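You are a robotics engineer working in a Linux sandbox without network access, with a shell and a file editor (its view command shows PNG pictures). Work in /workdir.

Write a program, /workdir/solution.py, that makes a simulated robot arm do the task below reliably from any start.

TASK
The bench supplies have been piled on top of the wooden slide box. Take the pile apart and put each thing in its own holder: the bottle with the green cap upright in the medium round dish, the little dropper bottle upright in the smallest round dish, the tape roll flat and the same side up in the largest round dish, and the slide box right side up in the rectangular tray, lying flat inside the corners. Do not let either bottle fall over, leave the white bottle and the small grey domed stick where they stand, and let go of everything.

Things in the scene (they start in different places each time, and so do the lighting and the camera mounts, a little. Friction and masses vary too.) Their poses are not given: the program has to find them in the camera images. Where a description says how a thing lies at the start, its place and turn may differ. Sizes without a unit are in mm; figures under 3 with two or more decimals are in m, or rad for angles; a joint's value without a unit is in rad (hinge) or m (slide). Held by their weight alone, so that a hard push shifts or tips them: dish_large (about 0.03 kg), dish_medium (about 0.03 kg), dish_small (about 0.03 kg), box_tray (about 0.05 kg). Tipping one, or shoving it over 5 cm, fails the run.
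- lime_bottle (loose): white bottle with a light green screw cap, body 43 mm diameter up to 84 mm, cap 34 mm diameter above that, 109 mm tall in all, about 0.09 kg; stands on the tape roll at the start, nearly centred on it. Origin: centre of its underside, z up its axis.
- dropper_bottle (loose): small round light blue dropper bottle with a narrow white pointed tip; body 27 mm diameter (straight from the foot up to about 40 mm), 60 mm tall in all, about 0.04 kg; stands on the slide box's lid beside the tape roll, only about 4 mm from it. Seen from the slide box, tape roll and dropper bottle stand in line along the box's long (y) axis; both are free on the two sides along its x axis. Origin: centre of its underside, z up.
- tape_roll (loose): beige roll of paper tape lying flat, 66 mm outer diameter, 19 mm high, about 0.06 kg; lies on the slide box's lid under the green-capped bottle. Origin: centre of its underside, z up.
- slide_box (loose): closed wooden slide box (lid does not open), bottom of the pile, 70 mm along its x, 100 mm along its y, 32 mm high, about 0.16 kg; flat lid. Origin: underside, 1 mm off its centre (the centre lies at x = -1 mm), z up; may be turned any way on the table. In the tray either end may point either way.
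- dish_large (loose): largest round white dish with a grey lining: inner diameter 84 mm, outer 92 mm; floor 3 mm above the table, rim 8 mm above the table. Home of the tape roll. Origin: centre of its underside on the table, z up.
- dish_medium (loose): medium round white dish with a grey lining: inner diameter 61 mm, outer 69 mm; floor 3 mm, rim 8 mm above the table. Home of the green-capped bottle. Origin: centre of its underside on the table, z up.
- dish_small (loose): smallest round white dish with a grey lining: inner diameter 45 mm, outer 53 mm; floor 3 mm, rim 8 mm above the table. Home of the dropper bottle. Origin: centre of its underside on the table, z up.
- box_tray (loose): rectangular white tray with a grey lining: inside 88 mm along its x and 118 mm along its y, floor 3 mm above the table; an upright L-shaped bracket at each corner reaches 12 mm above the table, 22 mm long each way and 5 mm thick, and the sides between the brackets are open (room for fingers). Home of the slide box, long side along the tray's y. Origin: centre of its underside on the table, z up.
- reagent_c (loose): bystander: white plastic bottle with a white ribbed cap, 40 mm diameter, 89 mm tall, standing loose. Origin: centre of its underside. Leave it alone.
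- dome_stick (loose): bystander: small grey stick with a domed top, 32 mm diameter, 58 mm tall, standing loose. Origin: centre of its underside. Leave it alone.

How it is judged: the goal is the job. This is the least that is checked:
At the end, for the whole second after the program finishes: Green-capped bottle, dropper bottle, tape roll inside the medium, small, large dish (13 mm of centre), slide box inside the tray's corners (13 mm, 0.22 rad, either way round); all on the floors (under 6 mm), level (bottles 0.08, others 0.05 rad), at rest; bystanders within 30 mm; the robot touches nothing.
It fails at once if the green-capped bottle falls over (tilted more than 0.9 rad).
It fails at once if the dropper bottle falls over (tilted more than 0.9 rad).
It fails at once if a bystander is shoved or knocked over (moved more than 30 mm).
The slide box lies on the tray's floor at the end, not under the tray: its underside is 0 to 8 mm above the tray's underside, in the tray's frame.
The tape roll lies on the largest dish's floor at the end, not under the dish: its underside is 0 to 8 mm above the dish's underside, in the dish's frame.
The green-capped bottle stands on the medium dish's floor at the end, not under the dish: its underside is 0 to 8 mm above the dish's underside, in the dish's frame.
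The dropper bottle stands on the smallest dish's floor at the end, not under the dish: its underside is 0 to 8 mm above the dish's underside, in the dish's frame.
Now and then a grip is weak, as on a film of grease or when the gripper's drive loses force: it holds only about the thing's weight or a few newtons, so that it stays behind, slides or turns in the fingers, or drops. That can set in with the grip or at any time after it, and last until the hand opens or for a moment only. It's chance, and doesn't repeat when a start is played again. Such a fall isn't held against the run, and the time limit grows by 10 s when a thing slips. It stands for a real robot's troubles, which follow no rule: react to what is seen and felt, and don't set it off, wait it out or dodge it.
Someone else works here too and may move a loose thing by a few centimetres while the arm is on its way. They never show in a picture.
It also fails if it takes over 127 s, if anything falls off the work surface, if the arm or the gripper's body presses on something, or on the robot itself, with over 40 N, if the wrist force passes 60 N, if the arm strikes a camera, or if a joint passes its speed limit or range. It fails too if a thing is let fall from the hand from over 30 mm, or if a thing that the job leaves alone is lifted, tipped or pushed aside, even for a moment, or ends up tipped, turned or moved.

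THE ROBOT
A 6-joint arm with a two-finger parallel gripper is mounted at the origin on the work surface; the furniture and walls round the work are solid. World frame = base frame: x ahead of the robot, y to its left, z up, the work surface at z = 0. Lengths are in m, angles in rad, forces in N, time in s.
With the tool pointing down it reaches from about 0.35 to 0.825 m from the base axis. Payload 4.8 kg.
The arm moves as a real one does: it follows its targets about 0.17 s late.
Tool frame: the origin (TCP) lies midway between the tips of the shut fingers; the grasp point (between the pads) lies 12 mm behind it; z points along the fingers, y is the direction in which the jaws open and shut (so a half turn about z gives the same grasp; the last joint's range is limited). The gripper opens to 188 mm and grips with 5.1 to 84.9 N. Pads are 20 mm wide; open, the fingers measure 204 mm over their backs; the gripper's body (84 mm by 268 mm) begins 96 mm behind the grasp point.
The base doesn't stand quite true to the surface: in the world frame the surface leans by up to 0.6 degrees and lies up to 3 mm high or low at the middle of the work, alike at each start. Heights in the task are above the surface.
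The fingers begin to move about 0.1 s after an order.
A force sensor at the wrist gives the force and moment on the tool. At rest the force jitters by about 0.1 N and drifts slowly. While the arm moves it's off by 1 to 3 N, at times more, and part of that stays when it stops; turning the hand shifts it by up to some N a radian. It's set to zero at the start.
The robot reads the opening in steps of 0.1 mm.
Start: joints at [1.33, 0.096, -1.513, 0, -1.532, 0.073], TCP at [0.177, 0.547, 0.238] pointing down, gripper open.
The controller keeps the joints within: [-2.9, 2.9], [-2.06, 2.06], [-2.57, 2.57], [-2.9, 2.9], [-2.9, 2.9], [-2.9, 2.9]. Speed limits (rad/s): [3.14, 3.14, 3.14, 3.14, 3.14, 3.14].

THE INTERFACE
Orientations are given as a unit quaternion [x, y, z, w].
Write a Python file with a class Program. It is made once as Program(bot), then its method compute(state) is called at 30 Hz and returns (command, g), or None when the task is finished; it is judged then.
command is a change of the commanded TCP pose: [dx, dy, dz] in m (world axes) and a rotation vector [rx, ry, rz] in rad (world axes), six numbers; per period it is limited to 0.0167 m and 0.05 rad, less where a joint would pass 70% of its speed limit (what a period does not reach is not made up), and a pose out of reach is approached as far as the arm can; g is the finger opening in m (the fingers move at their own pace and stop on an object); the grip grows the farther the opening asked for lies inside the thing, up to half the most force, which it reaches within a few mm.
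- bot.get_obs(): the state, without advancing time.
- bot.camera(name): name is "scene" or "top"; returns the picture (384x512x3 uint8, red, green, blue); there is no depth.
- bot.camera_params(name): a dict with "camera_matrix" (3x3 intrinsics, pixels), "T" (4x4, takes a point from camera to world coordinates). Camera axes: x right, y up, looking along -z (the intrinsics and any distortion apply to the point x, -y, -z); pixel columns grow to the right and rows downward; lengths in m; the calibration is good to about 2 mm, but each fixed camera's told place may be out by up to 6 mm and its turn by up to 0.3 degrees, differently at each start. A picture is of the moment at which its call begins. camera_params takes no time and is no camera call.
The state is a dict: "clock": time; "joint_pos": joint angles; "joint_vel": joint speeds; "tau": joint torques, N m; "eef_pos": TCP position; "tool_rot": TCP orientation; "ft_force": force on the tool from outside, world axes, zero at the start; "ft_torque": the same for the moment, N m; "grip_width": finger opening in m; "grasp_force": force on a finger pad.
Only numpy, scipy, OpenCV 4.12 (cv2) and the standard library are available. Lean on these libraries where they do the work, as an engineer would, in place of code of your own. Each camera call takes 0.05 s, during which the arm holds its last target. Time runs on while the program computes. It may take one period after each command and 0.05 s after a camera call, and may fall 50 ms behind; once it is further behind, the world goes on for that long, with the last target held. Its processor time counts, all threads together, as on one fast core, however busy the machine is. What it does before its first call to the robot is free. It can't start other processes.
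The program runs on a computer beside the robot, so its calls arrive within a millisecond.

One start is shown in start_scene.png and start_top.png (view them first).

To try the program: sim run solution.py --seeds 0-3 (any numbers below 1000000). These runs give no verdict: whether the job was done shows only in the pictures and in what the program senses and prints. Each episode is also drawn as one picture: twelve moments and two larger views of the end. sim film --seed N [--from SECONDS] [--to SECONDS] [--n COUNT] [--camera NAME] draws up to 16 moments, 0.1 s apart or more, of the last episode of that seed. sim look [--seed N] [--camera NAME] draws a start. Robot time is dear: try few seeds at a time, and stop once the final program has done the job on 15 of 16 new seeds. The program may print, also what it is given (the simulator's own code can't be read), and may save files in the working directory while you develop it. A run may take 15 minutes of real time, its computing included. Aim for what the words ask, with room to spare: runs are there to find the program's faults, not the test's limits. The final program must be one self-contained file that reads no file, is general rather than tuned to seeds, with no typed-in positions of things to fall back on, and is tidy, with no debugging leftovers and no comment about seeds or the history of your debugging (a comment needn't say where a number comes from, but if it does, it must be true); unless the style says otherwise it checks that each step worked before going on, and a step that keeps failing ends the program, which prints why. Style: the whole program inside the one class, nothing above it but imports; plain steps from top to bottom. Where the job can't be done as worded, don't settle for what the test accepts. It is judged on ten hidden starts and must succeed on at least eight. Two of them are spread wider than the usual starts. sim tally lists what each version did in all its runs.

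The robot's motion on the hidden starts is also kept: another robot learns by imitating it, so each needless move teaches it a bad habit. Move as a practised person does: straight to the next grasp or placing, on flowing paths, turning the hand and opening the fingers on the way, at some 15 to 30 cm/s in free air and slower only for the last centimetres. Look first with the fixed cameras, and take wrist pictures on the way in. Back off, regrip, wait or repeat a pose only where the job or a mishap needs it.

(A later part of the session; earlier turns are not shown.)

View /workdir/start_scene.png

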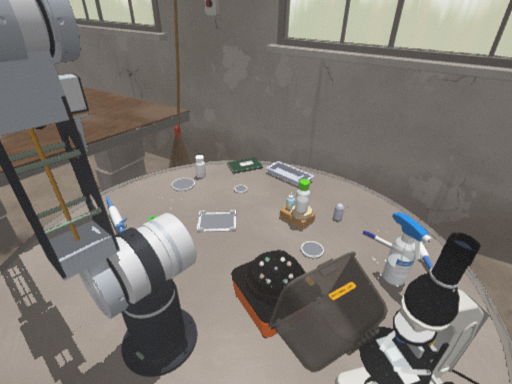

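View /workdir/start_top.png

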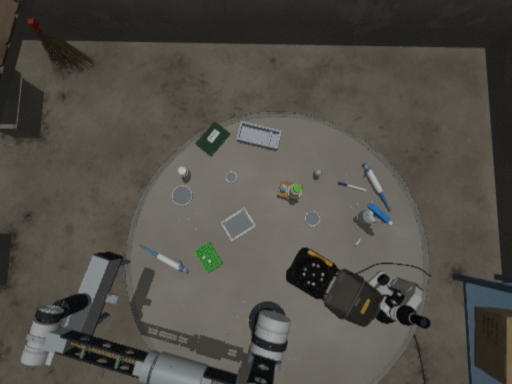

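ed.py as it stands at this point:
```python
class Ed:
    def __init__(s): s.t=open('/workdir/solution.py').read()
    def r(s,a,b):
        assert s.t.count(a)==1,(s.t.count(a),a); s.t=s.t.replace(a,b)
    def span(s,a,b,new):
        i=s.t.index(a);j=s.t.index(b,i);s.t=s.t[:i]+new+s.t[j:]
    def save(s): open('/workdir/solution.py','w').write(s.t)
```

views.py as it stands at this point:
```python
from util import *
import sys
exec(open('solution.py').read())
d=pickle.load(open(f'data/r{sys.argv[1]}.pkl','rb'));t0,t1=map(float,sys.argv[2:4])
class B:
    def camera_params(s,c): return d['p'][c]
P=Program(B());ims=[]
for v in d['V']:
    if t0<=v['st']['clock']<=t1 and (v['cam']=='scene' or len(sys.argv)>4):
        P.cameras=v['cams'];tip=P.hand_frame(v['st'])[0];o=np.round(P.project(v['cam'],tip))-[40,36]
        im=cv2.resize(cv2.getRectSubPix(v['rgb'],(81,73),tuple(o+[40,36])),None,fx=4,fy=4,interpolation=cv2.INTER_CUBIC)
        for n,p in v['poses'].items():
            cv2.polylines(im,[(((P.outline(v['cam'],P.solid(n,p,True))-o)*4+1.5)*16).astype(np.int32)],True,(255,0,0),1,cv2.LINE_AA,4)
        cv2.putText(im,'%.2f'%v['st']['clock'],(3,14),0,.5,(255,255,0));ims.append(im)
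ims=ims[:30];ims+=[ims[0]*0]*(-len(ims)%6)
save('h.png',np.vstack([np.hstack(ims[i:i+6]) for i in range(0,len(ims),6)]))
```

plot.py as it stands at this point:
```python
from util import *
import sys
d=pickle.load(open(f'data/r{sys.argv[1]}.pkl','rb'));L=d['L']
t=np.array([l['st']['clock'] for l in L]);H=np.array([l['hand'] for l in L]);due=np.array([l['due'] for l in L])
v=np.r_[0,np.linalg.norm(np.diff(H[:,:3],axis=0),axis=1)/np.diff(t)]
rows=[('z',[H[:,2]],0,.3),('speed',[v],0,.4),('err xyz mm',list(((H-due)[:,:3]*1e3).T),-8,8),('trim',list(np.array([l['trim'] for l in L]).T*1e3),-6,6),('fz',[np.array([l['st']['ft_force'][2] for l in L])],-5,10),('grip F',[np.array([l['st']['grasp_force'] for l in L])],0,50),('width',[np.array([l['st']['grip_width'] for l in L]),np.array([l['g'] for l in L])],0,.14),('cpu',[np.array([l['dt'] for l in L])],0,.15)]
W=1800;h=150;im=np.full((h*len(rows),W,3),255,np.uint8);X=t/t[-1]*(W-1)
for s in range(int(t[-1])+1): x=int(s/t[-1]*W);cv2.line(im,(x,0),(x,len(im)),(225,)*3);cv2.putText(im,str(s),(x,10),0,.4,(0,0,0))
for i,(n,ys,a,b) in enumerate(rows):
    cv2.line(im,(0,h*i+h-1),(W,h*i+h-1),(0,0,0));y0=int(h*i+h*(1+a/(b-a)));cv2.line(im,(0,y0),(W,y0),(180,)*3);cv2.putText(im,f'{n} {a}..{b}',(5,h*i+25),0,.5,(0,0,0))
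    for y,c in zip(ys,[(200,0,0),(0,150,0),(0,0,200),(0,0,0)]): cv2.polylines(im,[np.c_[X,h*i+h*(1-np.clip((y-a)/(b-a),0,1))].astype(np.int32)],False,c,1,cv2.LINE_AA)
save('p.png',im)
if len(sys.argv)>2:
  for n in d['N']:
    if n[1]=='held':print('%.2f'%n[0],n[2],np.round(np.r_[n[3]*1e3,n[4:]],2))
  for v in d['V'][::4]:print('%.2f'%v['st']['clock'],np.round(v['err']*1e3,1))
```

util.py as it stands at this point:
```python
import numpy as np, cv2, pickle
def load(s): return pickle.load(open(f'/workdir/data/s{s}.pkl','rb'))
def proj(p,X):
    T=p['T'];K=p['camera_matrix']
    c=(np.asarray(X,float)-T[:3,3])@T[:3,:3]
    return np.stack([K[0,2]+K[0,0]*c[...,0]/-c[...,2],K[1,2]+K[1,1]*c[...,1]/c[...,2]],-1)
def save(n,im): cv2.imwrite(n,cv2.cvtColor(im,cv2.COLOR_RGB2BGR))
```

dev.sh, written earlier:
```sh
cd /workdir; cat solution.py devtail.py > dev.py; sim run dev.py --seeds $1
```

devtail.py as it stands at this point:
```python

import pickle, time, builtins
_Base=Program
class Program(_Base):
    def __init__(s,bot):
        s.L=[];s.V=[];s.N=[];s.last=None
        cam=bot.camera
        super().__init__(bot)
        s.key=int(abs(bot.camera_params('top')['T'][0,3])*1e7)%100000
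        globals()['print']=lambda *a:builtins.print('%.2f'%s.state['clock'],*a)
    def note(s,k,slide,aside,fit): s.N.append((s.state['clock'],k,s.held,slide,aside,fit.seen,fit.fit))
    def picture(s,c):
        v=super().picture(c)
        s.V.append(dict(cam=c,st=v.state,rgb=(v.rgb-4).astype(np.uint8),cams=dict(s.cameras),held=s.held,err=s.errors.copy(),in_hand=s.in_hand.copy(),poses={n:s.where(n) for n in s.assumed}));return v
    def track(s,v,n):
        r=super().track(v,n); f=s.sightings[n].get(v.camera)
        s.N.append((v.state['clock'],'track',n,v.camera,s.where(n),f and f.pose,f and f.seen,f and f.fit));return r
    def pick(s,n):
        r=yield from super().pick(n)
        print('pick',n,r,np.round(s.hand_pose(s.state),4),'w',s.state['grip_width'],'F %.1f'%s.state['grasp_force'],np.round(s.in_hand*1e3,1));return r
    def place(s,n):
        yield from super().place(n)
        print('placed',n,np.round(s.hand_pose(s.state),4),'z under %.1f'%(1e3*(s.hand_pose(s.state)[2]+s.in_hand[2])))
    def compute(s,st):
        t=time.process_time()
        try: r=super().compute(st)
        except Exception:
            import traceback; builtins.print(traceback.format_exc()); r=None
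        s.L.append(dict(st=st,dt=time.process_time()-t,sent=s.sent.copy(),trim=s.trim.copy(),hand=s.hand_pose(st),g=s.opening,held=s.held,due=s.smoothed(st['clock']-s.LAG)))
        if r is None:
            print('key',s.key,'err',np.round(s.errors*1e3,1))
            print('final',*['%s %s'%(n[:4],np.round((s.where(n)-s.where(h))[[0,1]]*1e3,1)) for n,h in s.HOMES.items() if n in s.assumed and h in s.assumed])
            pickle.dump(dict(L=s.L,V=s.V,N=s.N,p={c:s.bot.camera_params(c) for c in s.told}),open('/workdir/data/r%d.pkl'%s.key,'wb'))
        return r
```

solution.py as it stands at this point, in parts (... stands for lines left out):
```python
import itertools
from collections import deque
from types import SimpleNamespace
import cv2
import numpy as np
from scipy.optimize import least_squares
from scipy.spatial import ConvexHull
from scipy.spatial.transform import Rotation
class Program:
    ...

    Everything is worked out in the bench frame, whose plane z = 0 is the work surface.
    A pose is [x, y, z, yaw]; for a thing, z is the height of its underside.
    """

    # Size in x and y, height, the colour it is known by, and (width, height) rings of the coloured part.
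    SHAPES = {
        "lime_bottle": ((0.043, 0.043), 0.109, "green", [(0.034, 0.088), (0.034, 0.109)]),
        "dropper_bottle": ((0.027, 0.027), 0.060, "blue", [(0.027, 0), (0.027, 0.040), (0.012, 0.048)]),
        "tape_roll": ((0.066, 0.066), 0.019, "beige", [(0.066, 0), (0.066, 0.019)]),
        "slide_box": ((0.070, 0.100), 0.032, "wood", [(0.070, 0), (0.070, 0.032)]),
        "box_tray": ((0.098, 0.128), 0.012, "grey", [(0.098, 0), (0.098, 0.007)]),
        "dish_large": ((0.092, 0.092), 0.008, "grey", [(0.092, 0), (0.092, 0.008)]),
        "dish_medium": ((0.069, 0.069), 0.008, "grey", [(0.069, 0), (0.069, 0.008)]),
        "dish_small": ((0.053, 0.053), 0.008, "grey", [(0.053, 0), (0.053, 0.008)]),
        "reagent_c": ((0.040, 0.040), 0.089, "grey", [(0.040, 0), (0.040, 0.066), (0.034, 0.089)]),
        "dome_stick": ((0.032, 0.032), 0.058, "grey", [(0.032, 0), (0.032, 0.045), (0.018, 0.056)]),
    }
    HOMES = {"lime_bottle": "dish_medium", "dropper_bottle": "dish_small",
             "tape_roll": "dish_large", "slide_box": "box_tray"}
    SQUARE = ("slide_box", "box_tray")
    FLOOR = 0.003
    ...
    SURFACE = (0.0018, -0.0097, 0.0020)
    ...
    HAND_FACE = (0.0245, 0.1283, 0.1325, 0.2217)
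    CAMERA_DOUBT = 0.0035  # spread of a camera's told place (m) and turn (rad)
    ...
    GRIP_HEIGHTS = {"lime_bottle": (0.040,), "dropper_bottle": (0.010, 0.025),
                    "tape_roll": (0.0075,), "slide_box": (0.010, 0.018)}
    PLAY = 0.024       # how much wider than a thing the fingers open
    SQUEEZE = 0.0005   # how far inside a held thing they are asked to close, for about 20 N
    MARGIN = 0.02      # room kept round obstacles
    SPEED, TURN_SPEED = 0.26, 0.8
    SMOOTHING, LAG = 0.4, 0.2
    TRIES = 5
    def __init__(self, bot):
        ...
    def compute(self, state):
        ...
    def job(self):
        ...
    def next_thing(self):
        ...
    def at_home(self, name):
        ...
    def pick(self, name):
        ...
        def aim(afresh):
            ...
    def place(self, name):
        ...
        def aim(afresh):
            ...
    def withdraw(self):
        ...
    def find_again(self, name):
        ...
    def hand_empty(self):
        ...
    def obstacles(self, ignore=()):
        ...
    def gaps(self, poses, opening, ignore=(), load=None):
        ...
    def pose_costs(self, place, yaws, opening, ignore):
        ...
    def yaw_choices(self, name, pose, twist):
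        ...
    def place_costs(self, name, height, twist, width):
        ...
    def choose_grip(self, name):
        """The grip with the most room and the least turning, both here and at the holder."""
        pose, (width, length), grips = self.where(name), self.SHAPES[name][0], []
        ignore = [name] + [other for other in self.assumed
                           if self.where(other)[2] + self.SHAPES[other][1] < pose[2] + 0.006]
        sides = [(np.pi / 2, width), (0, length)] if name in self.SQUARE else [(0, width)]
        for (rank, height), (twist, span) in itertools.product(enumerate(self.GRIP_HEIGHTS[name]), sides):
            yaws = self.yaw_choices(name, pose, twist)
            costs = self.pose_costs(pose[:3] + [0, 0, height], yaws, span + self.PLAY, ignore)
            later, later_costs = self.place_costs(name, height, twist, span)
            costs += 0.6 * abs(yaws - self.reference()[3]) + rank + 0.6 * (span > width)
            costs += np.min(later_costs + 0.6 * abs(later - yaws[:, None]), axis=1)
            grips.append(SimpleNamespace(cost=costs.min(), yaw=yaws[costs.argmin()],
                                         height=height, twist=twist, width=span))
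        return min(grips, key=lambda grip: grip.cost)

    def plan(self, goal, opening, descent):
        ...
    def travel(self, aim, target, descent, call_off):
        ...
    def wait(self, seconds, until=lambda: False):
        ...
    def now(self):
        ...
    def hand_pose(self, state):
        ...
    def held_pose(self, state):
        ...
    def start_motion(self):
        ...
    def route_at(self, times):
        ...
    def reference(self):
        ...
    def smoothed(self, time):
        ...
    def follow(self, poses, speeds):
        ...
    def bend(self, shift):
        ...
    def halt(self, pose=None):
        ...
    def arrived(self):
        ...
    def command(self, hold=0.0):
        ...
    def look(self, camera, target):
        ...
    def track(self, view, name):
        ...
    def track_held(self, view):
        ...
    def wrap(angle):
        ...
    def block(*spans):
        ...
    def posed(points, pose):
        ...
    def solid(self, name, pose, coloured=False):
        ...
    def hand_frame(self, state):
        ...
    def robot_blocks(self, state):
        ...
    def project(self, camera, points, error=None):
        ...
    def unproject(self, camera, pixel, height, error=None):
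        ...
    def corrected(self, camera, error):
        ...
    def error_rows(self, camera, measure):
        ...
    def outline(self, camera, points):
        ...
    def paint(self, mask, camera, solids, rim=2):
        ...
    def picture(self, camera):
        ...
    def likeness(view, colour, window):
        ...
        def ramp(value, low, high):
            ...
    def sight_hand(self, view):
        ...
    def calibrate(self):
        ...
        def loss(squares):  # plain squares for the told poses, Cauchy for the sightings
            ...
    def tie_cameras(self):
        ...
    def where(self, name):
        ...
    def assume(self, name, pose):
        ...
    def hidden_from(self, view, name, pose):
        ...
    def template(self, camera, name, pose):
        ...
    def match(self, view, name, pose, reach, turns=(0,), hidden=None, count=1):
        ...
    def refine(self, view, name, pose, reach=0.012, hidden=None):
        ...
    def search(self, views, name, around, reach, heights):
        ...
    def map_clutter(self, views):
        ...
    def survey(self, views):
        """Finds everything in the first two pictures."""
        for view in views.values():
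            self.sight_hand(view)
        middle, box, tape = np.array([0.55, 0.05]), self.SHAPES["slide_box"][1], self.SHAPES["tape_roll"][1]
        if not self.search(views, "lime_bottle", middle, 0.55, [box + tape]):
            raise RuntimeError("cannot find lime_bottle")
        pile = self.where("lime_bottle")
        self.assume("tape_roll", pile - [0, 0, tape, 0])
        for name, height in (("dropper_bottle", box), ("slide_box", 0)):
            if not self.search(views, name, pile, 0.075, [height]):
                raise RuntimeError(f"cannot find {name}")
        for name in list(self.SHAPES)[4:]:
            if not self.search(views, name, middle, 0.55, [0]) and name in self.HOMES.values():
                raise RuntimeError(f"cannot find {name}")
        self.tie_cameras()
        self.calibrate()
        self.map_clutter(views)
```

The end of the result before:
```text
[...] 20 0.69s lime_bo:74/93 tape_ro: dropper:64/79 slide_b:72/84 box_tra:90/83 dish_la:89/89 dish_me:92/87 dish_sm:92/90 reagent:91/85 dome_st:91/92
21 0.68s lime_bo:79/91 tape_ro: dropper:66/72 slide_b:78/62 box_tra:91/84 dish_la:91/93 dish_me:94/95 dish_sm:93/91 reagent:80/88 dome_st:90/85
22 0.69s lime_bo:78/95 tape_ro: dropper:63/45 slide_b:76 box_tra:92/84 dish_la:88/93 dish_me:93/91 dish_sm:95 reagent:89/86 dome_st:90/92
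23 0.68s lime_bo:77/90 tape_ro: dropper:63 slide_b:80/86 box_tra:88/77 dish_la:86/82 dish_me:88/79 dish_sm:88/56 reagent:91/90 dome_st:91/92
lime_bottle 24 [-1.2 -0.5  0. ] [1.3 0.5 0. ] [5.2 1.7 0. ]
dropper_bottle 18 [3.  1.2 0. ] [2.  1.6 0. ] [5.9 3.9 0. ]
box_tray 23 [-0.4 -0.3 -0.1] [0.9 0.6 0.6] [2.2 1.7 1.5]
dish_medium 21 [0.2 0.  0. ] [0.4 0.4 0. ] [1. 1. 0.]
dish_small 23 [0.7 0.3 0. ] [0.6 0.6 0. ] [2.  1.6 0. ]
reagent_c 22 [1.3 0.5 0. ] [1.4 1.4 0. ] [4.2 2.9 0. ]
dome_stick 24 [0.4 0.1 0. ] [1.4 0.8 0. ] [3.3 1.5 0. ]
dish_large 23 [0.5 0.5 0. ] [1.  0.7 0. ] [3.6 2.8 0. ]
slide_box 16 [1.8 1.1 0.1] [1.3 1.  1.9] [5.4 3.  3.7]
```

```bash
cd /workdir; sed -i 's/\[(0.027, 0), (0.027, 0.040), (0.012, 0.048)\]/[(0.027, 0.002), (0.027, 0.042), (0.012, 0.050)]/; s/(0.034, 0.088)/(0.034, 0.087)/' solution.py; sh dev.sh 1-4
```

```text
seed 1: ran (25.66 s, 0.74 s of it while the program computed)
  peaks (forces smoothed over 0.04 s; joint_speed as a share of its limit): {'wrist_N': 4.7, 'joint_speed': 0.38}
  printed:
    4.77 pick lime_bottle True [0.5576 0.0171 0.0943 1.5721] w 0.042432 F 42.6 [  1.2   0.  -43.3   0. ]
    7.02 placed lime_bottle [0.5497 0.1569 0.0457 1.1763] z under 2.4
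    9.30 pick dropper_bottle True [0.5283 0.0607 0.057  0.7852] w 0.026208 F 42.6 [ -0.3   0.  -25.    0. ]
    11.58 placed dropper_bottle [ 0.4294 -0.1692  0.0274  0.7859] z under 2.4
    13.87 pick tape_roll True [0.5565 0.0182 0.0398 0.7839] w 0.064688 F 9.1 [ 0.3  0.  -7.8  0. ]
    17.17 placed tape_roll [0.4704 0.4687 0.0105 0.7871] z under 2.7
    20.50 pick slide_box True [0.5473 0.0337 0.0097 0.5721] w 0.09984 F 42.5 [ 0.4  0.  -9.7  0. ]
    23.28 placed slide_box [ 0.5588  0.2957  0.0125 -0.1163] z under 2.8
    24.15 done: everything is in its holder
    24.15 key 87613 err [-1.3  0.6  1.  -2.4 -1.2  2.1  1.1 -2.7  2.4 -2.6 -2.4  1.5]
    24.15 final lime [ 0.8 -0.1] drop [-1.3  0.6] tape [0.2 2.9] slid [0.1 2.9]
seed 2: ran (27.09 s, 0.78 s of it while the program computed)
  peaks (forces smoothed over 0.04 s; joint_speed as a share of its limit): {'wrist_N': 4.24, 'joint_speed': 0.24}; upsets: ['dish_medium was moved 19 mm at 5.9 s']
  printed:
    3.73 pick lime_bottle True [0.5395 0.4032 0.0944 0.5249] w 0.042432 F 42.5 [ -0.5   0.  -43.4   0. ]
    6.22 dish_medium has been moved by 18 mm
    7.48 placed lime_bottle [ 0.6321 -0.1327  0.046   0.5238] z under 2.6
    11.52 pick dropper_bottle True [0.5875 0.4024 0.0563 0.5234] w 0.026312 F 42.6 [  0.2   0.  -24.3   0. ]
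    14.12 placed dropper_bottle [0.5621 0.1212 0.0269 0.5236] z under 2.5
    16.75 pick tape_roll True [0.5375 0.4022 0.0402 0.5204] w 0.064688 F 12.1 [-0.6  0.  -8.2  0. ]
    18.65 placed tape_roll [0.5286 0.2743 0.0104 0.5271] z under 2.2
    21.28 pick slide_box True [0.5529 0.4052 0.0101 1.5306] w 0.09984 F 42.3 [ -1.8   0.  -10.1   0. ]
    24.70 placed slide_box [ 0.4285 -0.1646  0.0128  0.3544] z under 2.7
    25.57 done: everything is in its holder
    25.57 key 50362 err [ 4.  -3.5  1.4 -3.4 -0.7  2.1 -2.9  0.8 -0.8 -1.4  1.6  3.3]
    25.57 final lime [-0.  -1.4] drop [1.5 2. ] tape [-0.9  3. ] slid [-1.3  0.5]
seed 3: ran (26.29 s, 0.79 s of it while the program computed)
  peaks (forces smoothed over 0.04 s; joint_speed as a share of its limit): {'wrist_N': 5.91, 'joint_speed': 0.34}; upsets: ['dish_medium was moved 25 mm at 2.0 s']
  printed:
    0.77 tape_roll has been moved by 9 mm
    3.22 dish_medium has been moved by 25 mm
    5.12 pick lime_bottle True [0.5919 0.1876 0.0942 1.3102] w 0.042432 F 42.6 [  1.2   0.  -43.2   0. ]
    7.72 placed lime_bottle [0.4954 0.3989 0.0456 1.3086] z under 2.4
    10.70 pick dropper_bottle True [0.6046 0.1422 0.057  0.785 ] w 0.026208 F 42.6 [ -0.4   0.  -25.    0. ]
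    13.65 placed dropper_bottle [ 0.4987 -0.264   0.0275  0.7857] z under 2.6
    16.98 pick tape_roll True [0.5911 0.1883 0.0397 0.781 ] w 0.064792 F 22.5 [ 1.1  0.  -7.7  0. ]
    18.95 placed tape_roll [0.4173 0.0883 0.0101 0.7901] z under 2.4
    21.23 pick slide_box True [0.594  0.1763 0.0101 0.3097] w 0.09984 F 42.4 [ -0.1   0.  -10.1   0. ]
    23.87 placed slide_box [ 0.6842 -0.1039  0.0129  1.1878] z under 2.9
    24.73 done: everything is in its holder
    24.73 key 2859 err [ 2.  -3.5 -0.4  3.4  0.7  0.8 -0.5  1.3 -3.3  3.2 -0.5  0.6]
    24.73 final lime [-0.1 -0. ] drop [ 2.2 -1.2] tape [-0.7  2.4] slid [ 0.9 -0.8]
seed 4: ran (26.77 s, 0.74 s of it while the program computed)
  peaks (forces smoothed over 0.04 s; joint_speed as a share of its limit): {'wrist_N': 4.21, 'joint_speed': 0.36}
  printed:
    0.77 tape_roll has been moved by 11 mm
    5.12 pick lime_bottle True [ 0.4615 -0.1102  0.0942 -0.2606] w 0.042432 F 42.6 [ -1.5   0.  -43.2   0. ]
    7.33 placed lime_bottle [ 0.5828 -0.075   0.0457 -0.2617] z under 2.4
    9.62 pick dropper_bottle True [ 0.4937 -0.1478  0.057  -0.    ] w 0.026208 F 42.6 [  0.   0. -25.   0.]
    12.18 placed dropper_bottle [ 0.5769  0.0991  0.0274 -0.0042] z under 2.4
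    14.82 pick tape_roll True [ 4.635e-01 -1.065e-01  3.940e-02  3.000e-04] w 0.064688 F 12.4 [ 0.   0.  -7.4  0. ]
    17.77 placed tape_roll [ 0.6852  0.1688  0.0099 -0.0031] z under 2.5
    21.10 pick slide_box True [ 0.4746 -0.1215  0.0101  0.6855] w 0.09984 F 42.4 [ -0.    0.  -10.1   0. ]
    24.40 placed slide_box [ 0.6064  0.3138  0.0133 -0.3391] z under 3.2
    25.27 done: everything is in its holder
    25.27 key 9510 err [ 2.  -0.5 -3.9 -0.8 -4.2 -0.3  1.4 -1.4  4.2 -0.5 -2.9  4.7]
    25.27 final lime [ 0.2 -0.8] drop [-0.3 -4. ] tape [ 1.2 -2.5] slid [2.  0.8]
seed 1 drawn, picture: /workdir/pics/film_33_1.png
seed 2 drawn, picture: /workdir/pics/film_33_2.png
seed 3 drawn, picture: /workdir/pics/film_33_3.png
seed 4 drawn, picture: /workdir/pics/film_33_4.png
4 run
```

```bash
cd /workdir; python3 - <<'E'
from ed import Ed
e=Ed()
e.r("""        self.tie_cameras()
        self.calibrate()
""","""        self.tie_cameras()
        self.calibrate()
        self.assume("tape_roll", self.where("lime_bottle") - [0, 0, tape, 0])
""")
e.r("+ rank + 0.6","+ 2.5 * rank + 0.6")
e.save()
E
sed -i "s/        print('pick',n,r/        if 0:print('pick',n,r/; s/        print('placed',n/        if abs(s.hand_pose(s.state)[2]+s.in_hand[2]-.0026)>.001:print('placed',n/" devtail.py; sh dev.sh 5-12 | grep -v drawn
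```

```text
seed 5: ran (10.69 s, 0.64 s of it while the program computed)
  peaks (forces smoothed over 0.04 s; joint_speed as a share of its limit): {'wrist_N': 3.6, 'joint_speed': 0.18}
  printed:
    9.39 stopped: lime_bottle is still not in its holder after 5 tries
    9.39 key 53732 err [-0.7 -1.7  1.9 -0.1  0.9  0.7 -1.9  0.1  4.6  0.1 -1.4  4. ]
    9.39 final lime [ -56.1 -148.8] drop [  27.3 -360.5] tape [127. 229.] slid [-146.6  150.2]
seed 6: ran (9.76 s, 0.62 s of it while the program computed)
  peaks (forces smoothed over 0.04 s; joint_speed as a share of its limit): {'wrist_N': 3.51, 'joint_speed': 0.16}
  printed:
    8.46 stopped: lime_bottle is still not in its holder after 5 tries
    8.46 key 31534 err [ 0.5 -1.4 -2.5 -0.6  1.6 -0.2  0.7  1.9 -0.9  1.1  0.   0.3]
    8.46 final lime [-102.2  120.2] drop [-11.  364.5] tape [149.2 543.5] slid [ 17.2 161. ]
seed 7: ran (11.63 s, 0.65 s of it while the program computed)
  peaks (forces smoothed over 0.04 s; joint_speed as a share of its limit): {'wrist_N': 3.72, 'joint_speed': 0.28}
  printed:
    10.33 stopped: lime_bottle is still not in its holder after 5 tries
    10.33 key 809 err [ 2.8 -1.8  1.4 -1.3 -2.3  3.6 -0.5  1.1 -0.4  0.4  0.2 -2.5]
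    10.33 final lime [222.2  98.1] drop [ 52.5 268.1] tape [ 261.5 -310.1] slid [238.5 294.1]
seed 8: ran (10.47 s, 0.65 s of it while the program computed)
  peaks (forces smoothed over 0.04 s; joint_speed as a share of its limit): {'wrist_N': 3.6, 'joint_speed': 0.16}
  printed:
    9.17 stopped: lime_bottle is still not in its holder after 5 tries
    9.17 key 42440 err [ 0.4 -4.8  1.7  2.   4.8  4.5 -1.   2.5  0.9 -0.7 -1.6  3.9]
    9.17 final lime [ 288.3 -217.9] drop [ 26.3 294.8] tape [280.2 420. ] slid [159.2 150.4]
seed 9: ran (10.94 s, 0.62 s of it while the program computed)
  peaks (forces smoothed over 0.04 s; joint_speed as a share of its limit): {'wrist_N': 3.69, 'joint_speed': 0.24}
  printed:
    7.49 lime_bottle: the fingers met something on the way in
    9.64 stopped: lime_bottle is still not in its holder after 5 tries
    9.64 key 29743 err [ 7.7 -2.8 -2.7 -2.9  0.6  4.4 -5.2 -1.5  1.3 -0.2  0.9  6. ]
    9.64 final lime [-103.2 -506.9] drop [  28.2 -369.5] tape [  82.  -667.2] slid [-129.8 -232.2]
seed 10: ran (10.14 s, 0.62 s of it while the program computed)
  peaks (forces smoothed over 0.04 s; joint_speed as a share of its limit): {'wrist_N': 3.63, 'joint_speed': 0.16}
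  printed:
    8.84 stopped: lime_bottle is still not in its holder after 5 tries
    8.84 key 79854 err [ 0.5 -1.4 -3.4 -1.8  0.6  2.3 -2.7  1.7  2.3 -1.9 -1.6  1.2]
    8.84 final lime [ 65.6 211.3] drop [ 249.4 -216.2] tape [200.4 157.4] slid [243.9 407.4]
seed 11: ran (9.74 s, 0.64 s of it while the program computed)
  peaks (forces smoothed over 0.04 s; joint_speed as a share of its limit): {'wrist_N': 3.34, 'joint_speed': 0.3}
  printed:
    8.44 stopped: lime_bottle is still not in its holder after 5 tries
    8.44 key 62883 err [ 4.5  0.  -0.2  2.  -2.8  0.2  3.5 -0.4  2.6  1.5 -3.4 -0.1]
    8.44 final lime [-40.6 464.6] drop [ 44.7 637.4] tape [-162.4  322.4] slid [-211.2  562. ]
seed 12: ran (11.08 s, 0.65 s of it while the program computed)
  peaks (forces smoothed over 0.04 s; joint_speed as a share of its limit): {'wrist_N': 3.74, 'joint_speed': 0.22}
  printed:
    9.78 stopped: lime_bottle is still not in its holder after 5 tries
    9.78 key 99633 err [ 3.2 -1.2 -0.3  3.6  1.1  3.4 -0.7 -2.2  2.5 -0.6 -0.8  3.6]
    9.78 final lime [-195.   -63.5] drop [ -14.  -338.8] tape [  23.6 -530.2] slid [-124.3 -352.6]
8 run
```

```bash
cd /workdir; sed -i "s/        if 0:print('pick',n,r.*/        s.N.append((s.state['clock'],'pick',n,r,s.in_hand.copy()));return r/" devtail.py; sh dev.sh 5-10 | grep -v drawn
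```

```text
seed 5: ran (25.17 s, 0.76 s of it while the program computed)
  peaks (forces smoothed over 0.04 s; joint_speed as a share of its limit): {'wrist_N': 4.99, 'joint_speed': 0.21}
  printed:
    23.64 done: everything is in its holder
    23.64 key 53732 err [-1.1 -1.6 -0.8  2.1 -0.3 -0.1 -0.5 -0.5  6.3  0.9 -0.4  2.6]
    23.64 final lime [0.4 0. ] drop [ 0.5 -0.1] tape [-1.6  0.7] slid [ 3.1 -1.9]
seed 6: ran (26.82 s, 0.73 s of it while the program computed)
  peaks (forces smoothed over 0.04 s; joint_speed as a share of its limit): {'wrist_N': 4.04, 'joint_speed': 0.35}
  printed:
    4.79 lime_bottle: it has slid 7 mm in the fingers
    25.31 done: everything is in its holder
    25.31 key 31534 err [-0.4 -1.2 -4.   0.3  0.9 -1.   0.2 -0.2 -2.9  2.2  0.2 -0.5]
    25.31 final lime [ 1.3 -0.3] drop [-0.5 -3.4] tape [-2.2 -0.6] slid [ 2.4 -0.1]
seed 7: ran (26.37 s, 0.77 s of it while the program computed)
  peaks (forces smoothed over 0.04 s; joint_speed as a share of its limit): {'wrist_N': 4.47, 'joint_speed': 0.26}
  printed:
    24.82 done: everything is in its holder
    24.82 key 809 err [ 2.9 -1.3  1.  -1.7 -2.3  3.5 -0.4 -1.   0.1  1.2  0.6 -0.4]
    24.82 final lime [1.6 0.8] drop [-3.7 -0.4] tape [-0.3  1.5] slid [-3.  -0.8]
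seed 8: ran (28.36 s, 0.78 s of it while the program computed)
  peaks (forces smoothed over 0.04 s; joint_speed as a share of its limit): {'wrist_N': 4.44, 'joint_speed': 0.23}; upsets: ['dish_medium was moved 16 mm at 6.4 s']
  printed:
    6.57 dish_medium has been moved by 14 mm
    26.83 done: everything is in its holder
    26.83 key 42440 err [-2.7 -1.3 -1.1  0.7  1.7  1.9 -1.6  1.8 -2.   0.1 -1.1  1.3]
    26.83 final lime [-2.9  1.3] drop [-4.4 -0.6] tape [-3.   1.1] slid [0.1 0.6]
seed 9: ran (31.52 s, 0.77 s of it while the program computed)
  peaks (forces smoothed over 0.04 s; joint_speed as a share of its limit): {'wrist_N': 3.98, 'joint_speed': 0.42}; upsets: ['dish_medium was moved 22 mm at 7.6 s']
  printed:
    7.62 dish_medium has been moved by 21 mm
    30.00 done: everything is in its holder
    30.00 key 29743 err [ 6.8  0.4 -1.6 -4.5  1.5  1.9 -2.3 -1.   0.9 -0.1  3.4  0.3]
    30.00 final lime [-0.4 -1.2] drop [0.3 1.2] tape [-0.1  3.5] slid [3.2 1. ]
seed 10: ran (25.03 s, 0.75 s of it while the program computed)
  peaks (forces smoothed over 0.04 s; joint_speed as a share of its limit): {'wrist_N': 4.47, 'joint_speed': 0.26}
  printed:
    5.50 lime_bottle: it has slid 16 mm in the fingers
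    23.52 done: everything is in its holder
    23.52 key 79854 err [-1.  -2.3 -1.  -3.9  1.1  2.9 -1.4  1.5  2.1 -2.5 -0.2  2. ]
    23.52 final lime [1.8 0.3] drop [-2.9 -0.6] tape [-0.5  1.5] slid [-0.2  0.3]
6 run
```

```bash
cd /workdir; python3 views.py 31534 3.5 6.5; cp h.png h0.png; python3 views.py 79854 4.5 7.5;  python3 -c "
import cv2,numpy as np;cv2.imwrite('h.png',np.vstack([cv2.imread('h0.png'),cv2.imread('h.png')]))"; python3 plot.py 31534 1 | grep -e lime -e drop; python3 plot.py 79854 1 | grep -e lime -e drop -e tape -e box; sim tally | tail -5
```

View /workdir/h.png

View /workdir/p.png

```text
4.09 lime_bottle [1.24 0.46 0.34 0.96]
4.79 lime_bottle [6.6  0.03 0.36 0.98]
5.14 lime_bottle [-0.28  0.03  0.35  0.93]
5.49 lime_bottle [-0.2   1.05  0.31  0.81]
8.59 dropper_bottle [0.88 0.48 0.33 0.72]
9.29 dropper_bottle [1.44 0.1  0.33 0.7 ]
9.99 dropper_bottle [1.72 0.57 0.34 0.68]
10.34 dropper_bottle [1.55 0.42 0.33 0.66]
10.69 dropper_bottle [-13.45   3.17   0.39   0.52]
4.80 lime_bottle [2.09 0.75 0.34 0.9 ]
5.50 lime_bottle [15.54  1.27  0.35  0.91]
5.85 lime_bottle [0.1  0.55 0.62 0.88]
9.37 dropper_bottle [-18.81   9.38   0.64   0.47]
10.07 dropper_bottle [19.16  4.57  0.81  0.39]
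10.77 dropper_bottle [2.77 0.34 0.58 0.61]
11.12 dropper_bottle [3.68 0.44 0.53 0.52]
14.60 tape_roll [-1.45  0.37  0.68  0.51]
15.30 tape_roll [0.27 0.85 0.73 0.61]
16.00 tape_roll [-0.53  0.11  0.7   0.7 ]
19.83 slide_box [0.83 0.31 0.68 0.78]
20.53 slide_box [-0.19  0.15  0.71  0.71]
21.23 slide_box [-0.83  0.23  0.81  0.72]
21.58 slide_box [0.47 0.13 0.81 0.78]
21.93 slide_box [0.32 0.08 0.8  0.85]
version 5, dev.py: 1 runs, on seeds 0; peak wrist force 4 N, highest fall 0 mm, largest shift of a thing to be left alone 0 mm
version 6, dev.py: 4 runs, on seeds 1-4; peak wrist force 6 N, highest fall 0 mm, largest shift of a thing to be left alone 0 mm
version 7, dev.py: 8 runs, on seeds 5-12; peak wrist force 4 N, highest fall 0 mm, largest shift of a thing to be left alone 0 mm
version 8, dev.py: 6 runs, on seeds 5-10; peak wrist force 5 N, highest fall 0 mm, largest shift of a thing to be left alone 0 mm
The program as it stands hasn't run.
```

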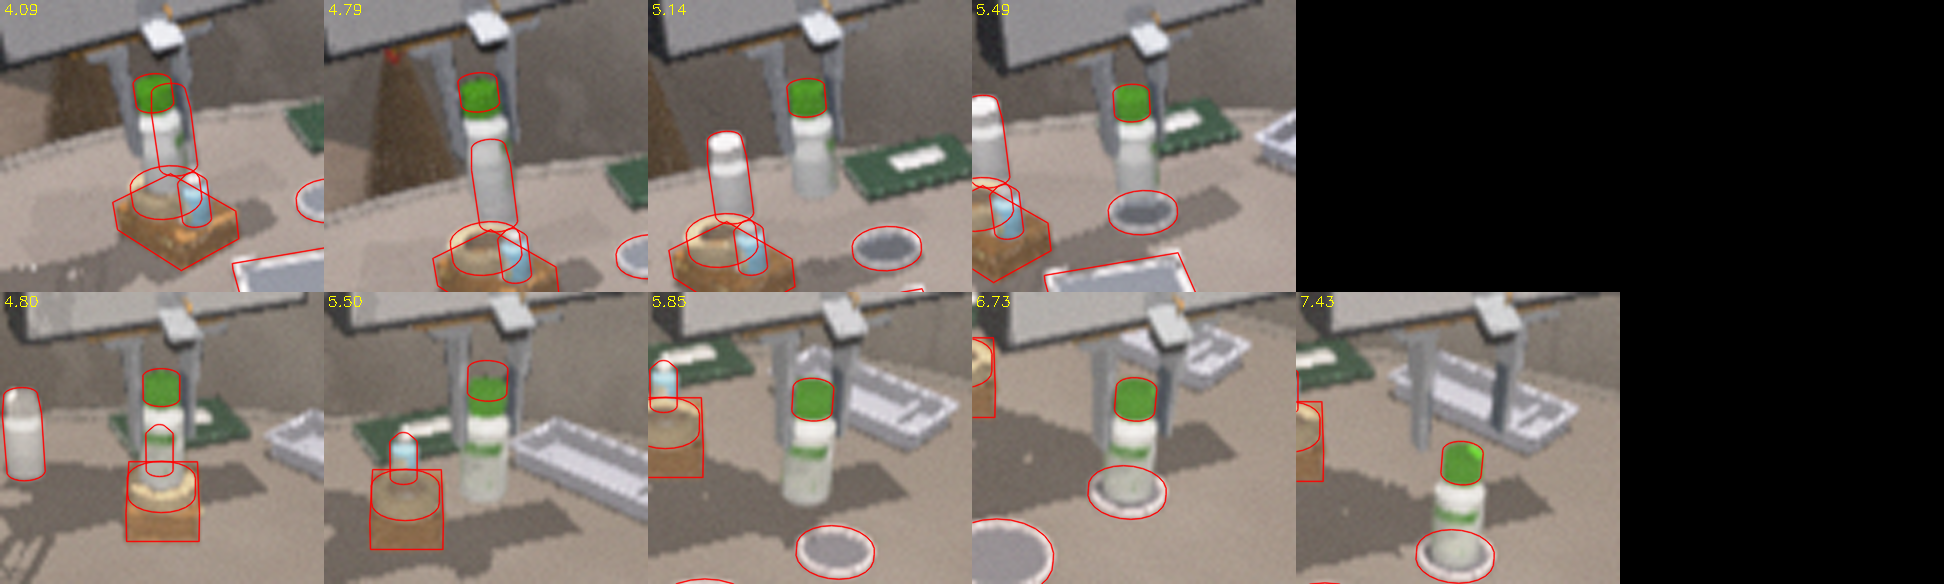

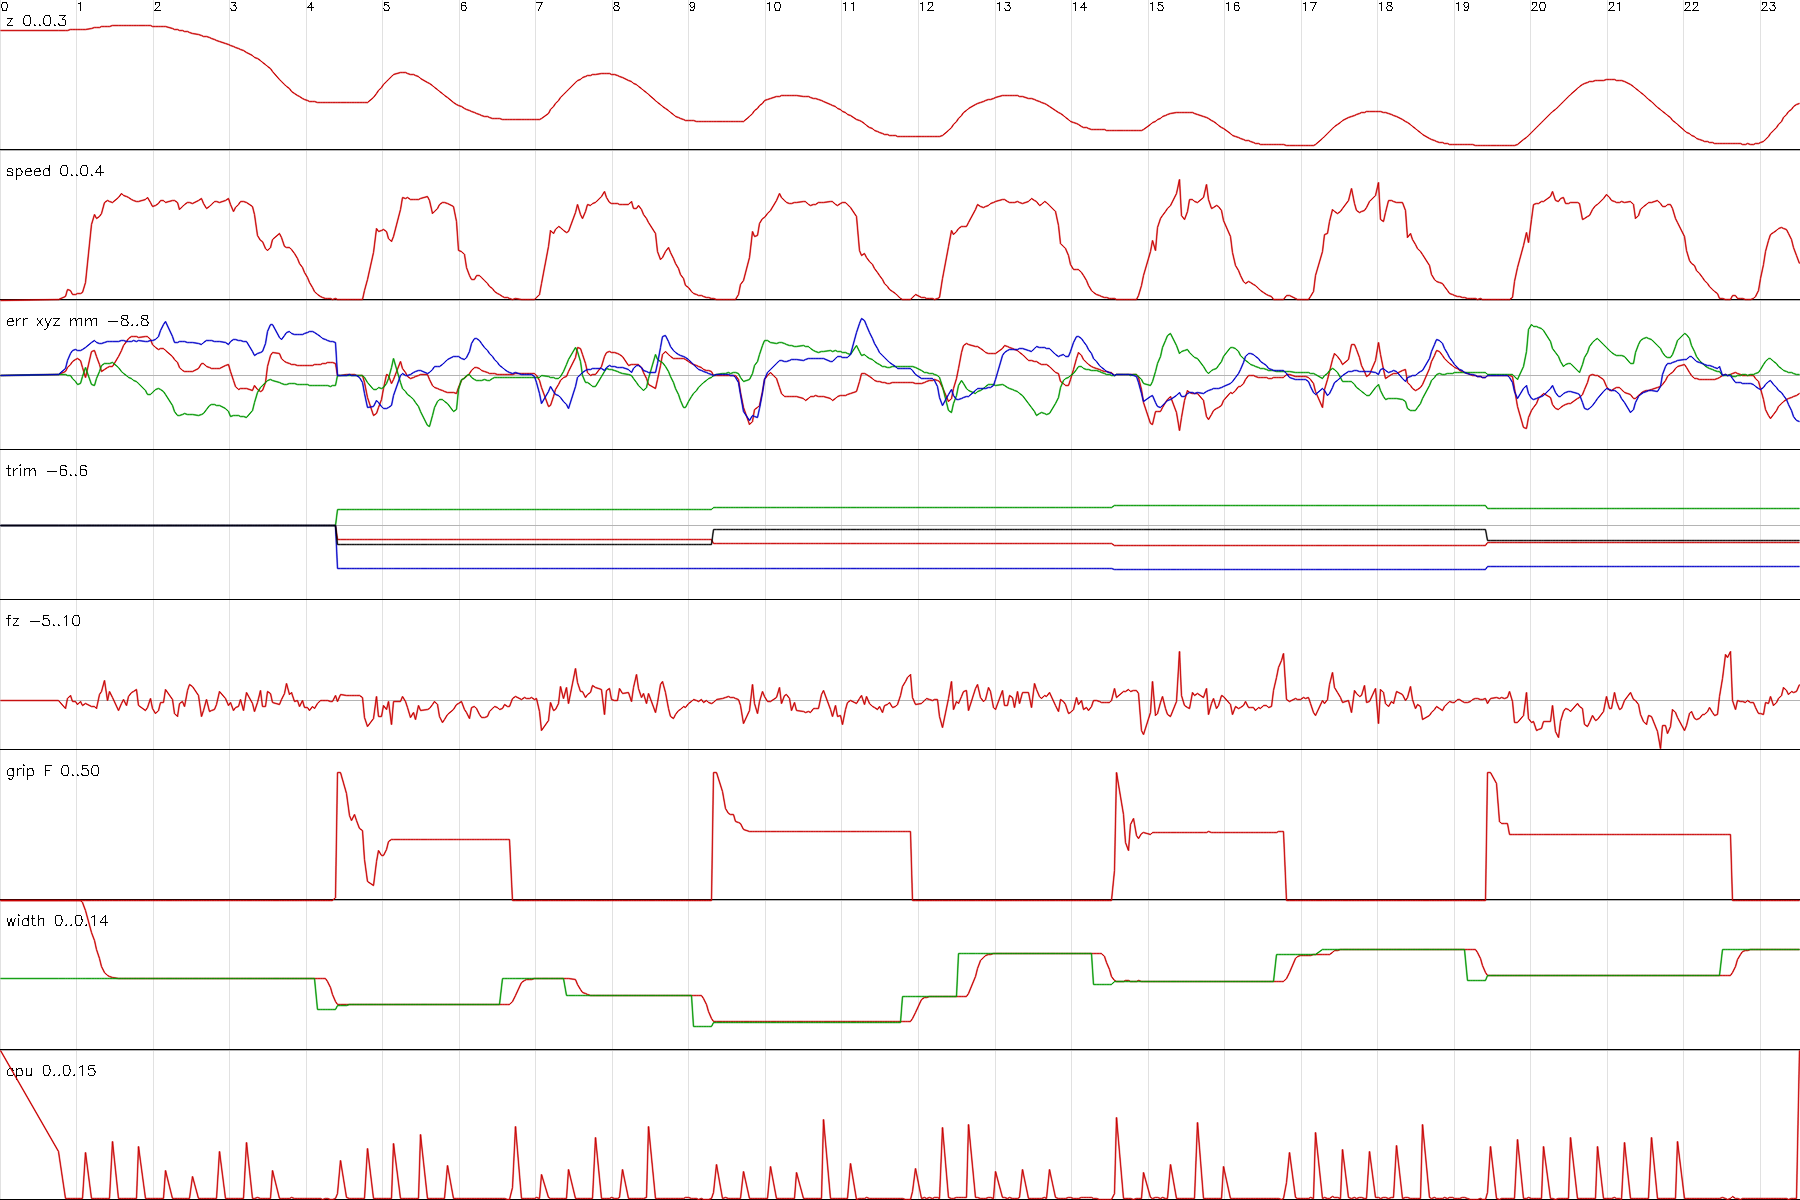

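```bash
cd /workdir; python3 - <<'E'
from util import *
for k,a,b in((79854,4.3,5.3),(31534,3.5,4.7),(809,0,0),(53732,0,0)):
    L=pickle.load(open(f'data/r{k}.pkl','rb'))['L']
    if not a: a=next(l['st']['clock'] for l in L if l['held'])-.1;b=a+.9
    print(k)
    for l in L:
        s=l['st']
        if a<s['clock']<b: print('%.3f w %.2f g %.2f F %.1f z %.1f fz %.1f'%(s['clock'],s['grip_width']*1e3,l['g']*1e3,s['grasp_force'],l['hand'][2]*1e3,s['ft_force'][2]))
E
```

```text
79854
4.317 w 58.76 g 38.00 F 0.0 z 94.6 fz -0.1
4.350 w 52.00 g 38.00 F 0.0 z 94.5 fz -0.1
4.383 w 45.34 g 38.00 F 0.8 z 94.4 fz 0.4
4.417 w 42.43 g 41.93 F 42.6 z 94.4 fz -0.2
4.450 w 42.33 g 41.83 F 42.4 z 94.4 fz 0.6
4.533 w 42.43 g 41.93 F 35.4 z 94.4 fz 0.4
4.567 w 42.54 g 42.04 F 28.2 z 94.5 fz 0.4
4.600 w 42.54 g 42.04 F 26.5 z 94.4 fz 0.5
4.633 w 42.54 g 42.04 F 28.5 z 94.4 fz 0.5
4.667 w 42.54 g 42.04 F 26.5 z 94.4 fz 0.5
4.700 w 42.54 g 42.04 F 23.8 z 94.4 fz 0.5
4.733 w 42.54 g 42.04 F 23.3 z 94.5 fz 0.3
4.767 w 42.74 g 42.24 F 13.4 z 94.6 fz -1.8
4.800 w 42.85 g 42.35 F 6.2 z 95.4 fz -2.6
4.883 w 42.85 g 42.35 F 4.8 z 105.8 fz -1.9
4.917 w 42.74 g 42.24 F 12.9 z 112.2 fz 0.3
4.950 w 42.64 g 42.14 F 16.4 z 118.2 fz -1.7
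4.983 w 42.64 g 42.14 F 15.0 z 124.3 fz -1.6
5.017 w 42.64 g 42.14 F 14.7 z 130.5 fz -0.5
5.050 w 42.64 g 42.14 F 16.9 z 136.4 fz -0.9
5.083 w 42.64 g 42.14 F 19.5 z 141.6 fz -0.1
5.117 w 42.64 g 42.14 F 20.0 z 146.1 fz -2.4
5.150 w 42.64 g 42.14 F 20.2 z 150.2 fz -0.1
5.233 w 42.64 g 42.14 F 20.2 z 155.3 fz -0.2
5.267 w 42.64 g 42.14 F 20.2 z 155.2 fz 0.3
31534
3.525 w 66.98 g 67.00 F 0.0 z 96.3 fz -0.9
3.558 w 66.98 g 67.00 F 0.0 z 95.7 fz -0.5
3.592 w 66.98 g 67.00 F 0.0 z 95.3 fz -0.0
3.625 w 66.98 g 67.00 F 0.0 z 95.0 fz 0.2
3.658 w 66.98 g 67.00 F 0.0 z 94.8 fz -0.0
3.692 w 66.98 g 67.00 F 0.0 z 94.7 fz 0.0
3.725 w 66.98 g 67.00 F 0.0 z 94.6 fz 0.1
3.758 w 66.98 g 67.00 F 0.0 z 94.5 fz 0.1
3.792 w 66.98 g 38.00 F 0.0 z 94.4 fz 0.1
3.825 w 66.98 g 38.00 F 0.0 z 94.4 fz 0.0
3.858 w 66.98 g 38.00 F 0.0 z 94.3 fz -0.1
3.892 w 66.98 g 38.00 F 0.0 z 94.3 fz -0.1
3.925 w 64.27 g 38.00 F 0.0 z 94.3 fz -0.2
3.958 w 58.76 g 38.00 F 0.0 z 94.3 fz -0.1
3.992 w 52.00 g 38.00 F 0.0 z 94.3 fz -0.1
4.025 w 45.34 g 38.00 F 0.1 z 94.2 fz -0.1
4.058 w 42.43 g 41.93 F 42.6 z 94.2 fz -0.2
4.092 w 42.33 g 41.83 F 42.4 z 94.2 fz 0.1
4.175 w 42.43 g 41.93 F 35.4 z 94.2 fz 0.0
4.208 w 42.54 g 42.04 F 28.2 z 94.2 fz 0.1
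4.242 w 42.54 g 42.04 F 26.5 z 94.2 fz -0.0
4.275 w 42.54 g 42.04 F 28.5 z 94.2 fz 0.0
4.308 w 42.54 g 42.04 F 26.5 z 94.2 fz 0.0
4.342 w 42.54 g 42.04 F 23.8 z 94.2 fz -0.1
4.375 w 42.54 g 42.04 F 23.3 z 94.2 fz -0.7
4.408 w 42.54 g 42.04 F 23.1 z 94.4 fz -1.9
4.442 w 42.54 g 42.04 F 23.1 z 95.4 fz -2.8
4.525 w 42.54 g 42.04 F 23.1 z 106.1 fz -1.3
4.558 w 42.54 g 42.04 F 23.0 z 112.5 fz 0.5
4.592 w 42.74 g 42.24 F 13.4 z 118.6 fz -0.5
4.625 w 42.85 g 42.35 F 6.4 z 124.7 fz -0.5
4.658 w 42.85 g 42.35 F 5.4 z 130.9 fz 0.8
4.692 w 42.85 g 42.35 F 5.1 z 136.7 fz 1.6
809
5.033 w 52.00 g 38.00 F 0.0 z 94.0 fz 0.3
5.067 w 45.34 g 38.00 F 0.0 z 94.0 fz 0.2
5.100 w 42.43 g 41.93 F 42.6 z 94.0 fz -0.1
5.133 w 42.33 g 41.83 F 42.4 z 94.0 fz 0.3
5.217 w 42.43 g 41.93 F 35.4 z 94.0 fz 0.2
5.250 w 42.54 g 42.04 F 28.2 z 94.0 fz 0.2
5.283 w 42.54 g 42.04 F 26.5 z 94.0 fz 0.2
5.317 w 42.54 g 42.04 F 28.4 z 94.0 fz 0.2
5.350 w 42.54 g 42.04 F 26.5 z 94.0 fz 0.2
5.383 w 42.54 g 42.04 F 23.8 z 94.0 fz 0.1
5.417 w 42.54 g 42.04 F 23.3 z 94.0 fz -0.1
5.450 w 42.54 g 42.04 F 23.1 z 94.2 fz -1.8
5.483 w 42.54 g 42.04 F 23.1 z 95.3 fz -3.3
5.567 w 42.54 g 42.04 F 23.1 z 105.7 fz -3.2
5.600 w 42.54 g 42.04 F 23.1 z 112.1 fz -1.9
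5.633 w 42.54 g 42.04 F 23.1 z 118.3 fz -1.8
5.667 w 42.54 g 42.04 F 23.1 z 124.4 fz -2.0
5.700 w 42.54 g 42.04 F 23.1 z 130.6 fz -2.5
5.733 w 42.54 g 42.04 F 23.1 z 136.6 fz 0.1
5.767 w 42.54 g 42.04 F 23.1 z 142.5 fz -0.1
5.800 w 42.54 g 42.04 F 23.1 z 148.0 fz 0.6
5.833 w 42.54 g 42.04 F 23.1 z 152.3 fz 2.0
53732
4.692 w 52.00 g 38.00 F 0.0 z 94.2 fz 0.3
4.725 w 45.34 g 38.00 F 0.0 z 94.1 fz 0.2
4.758 w 42.43 g 41.93 F 42.5 z 94.2 fz -0.1
4.792 w 42.33 g 41.83 F 42.4 z 94.1 fz 0.1
4.875 w 42.43 g 41.93 F 35.1 z 94.2 fz -0.0
4.908 w 42.54 g 42.04 F 27.9 z 94.2 fz 0.0
4.942 w 42.54 g 42.04 F 26.4 z 94.2 fz 0.1
4.975 w 42.54 g 42.04 F 28.5 z 94.1 fz 0.0
5.008 w 42.54 g 42.04 F 26.4 z 94.2 fz 0.2
5.042 w 42.54 g 42.04 F 23.7 z 94.1 fz -0.1
5.075 w 42.54 g 42.04 F 23.2 z 94.2 fz -1.1
5.108 w 42.54 g 42.04 F 23.1 z 94.4 fz -2.1
5.142 w 42.54 g 42.04 F 23.1 z 95.6 fz -3.3
5.225 w 42.54 g 42.04 F 23.1 z 107.3 fz -0.9
5.258 w 42.54 g 42.04 F 23.1 z 113.4 fz -0.4
5.292 w 42.54 g 42.04 F 23.1 z 119.2 fz -1.7
5.325 w 42.54 g 42.04 F 23.1 z 125.2 fz -1.2
5.358 w 42.54 g 42.04 F 23.1 z 131.1 fz -0.7
5.392 w 42.54 g 42.04 F 23.1 z 136.5 fz -1.0
5.425 w 42.54 g 42.04 F 23.1 z 140.9 fz -1.5
5.458 w 42.54 g 42.04 F 23.1 z 145.1 fz -1.2
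5.492 w 42.54 g 42.04 F 23.1 z 148.4 fz 1.6
```

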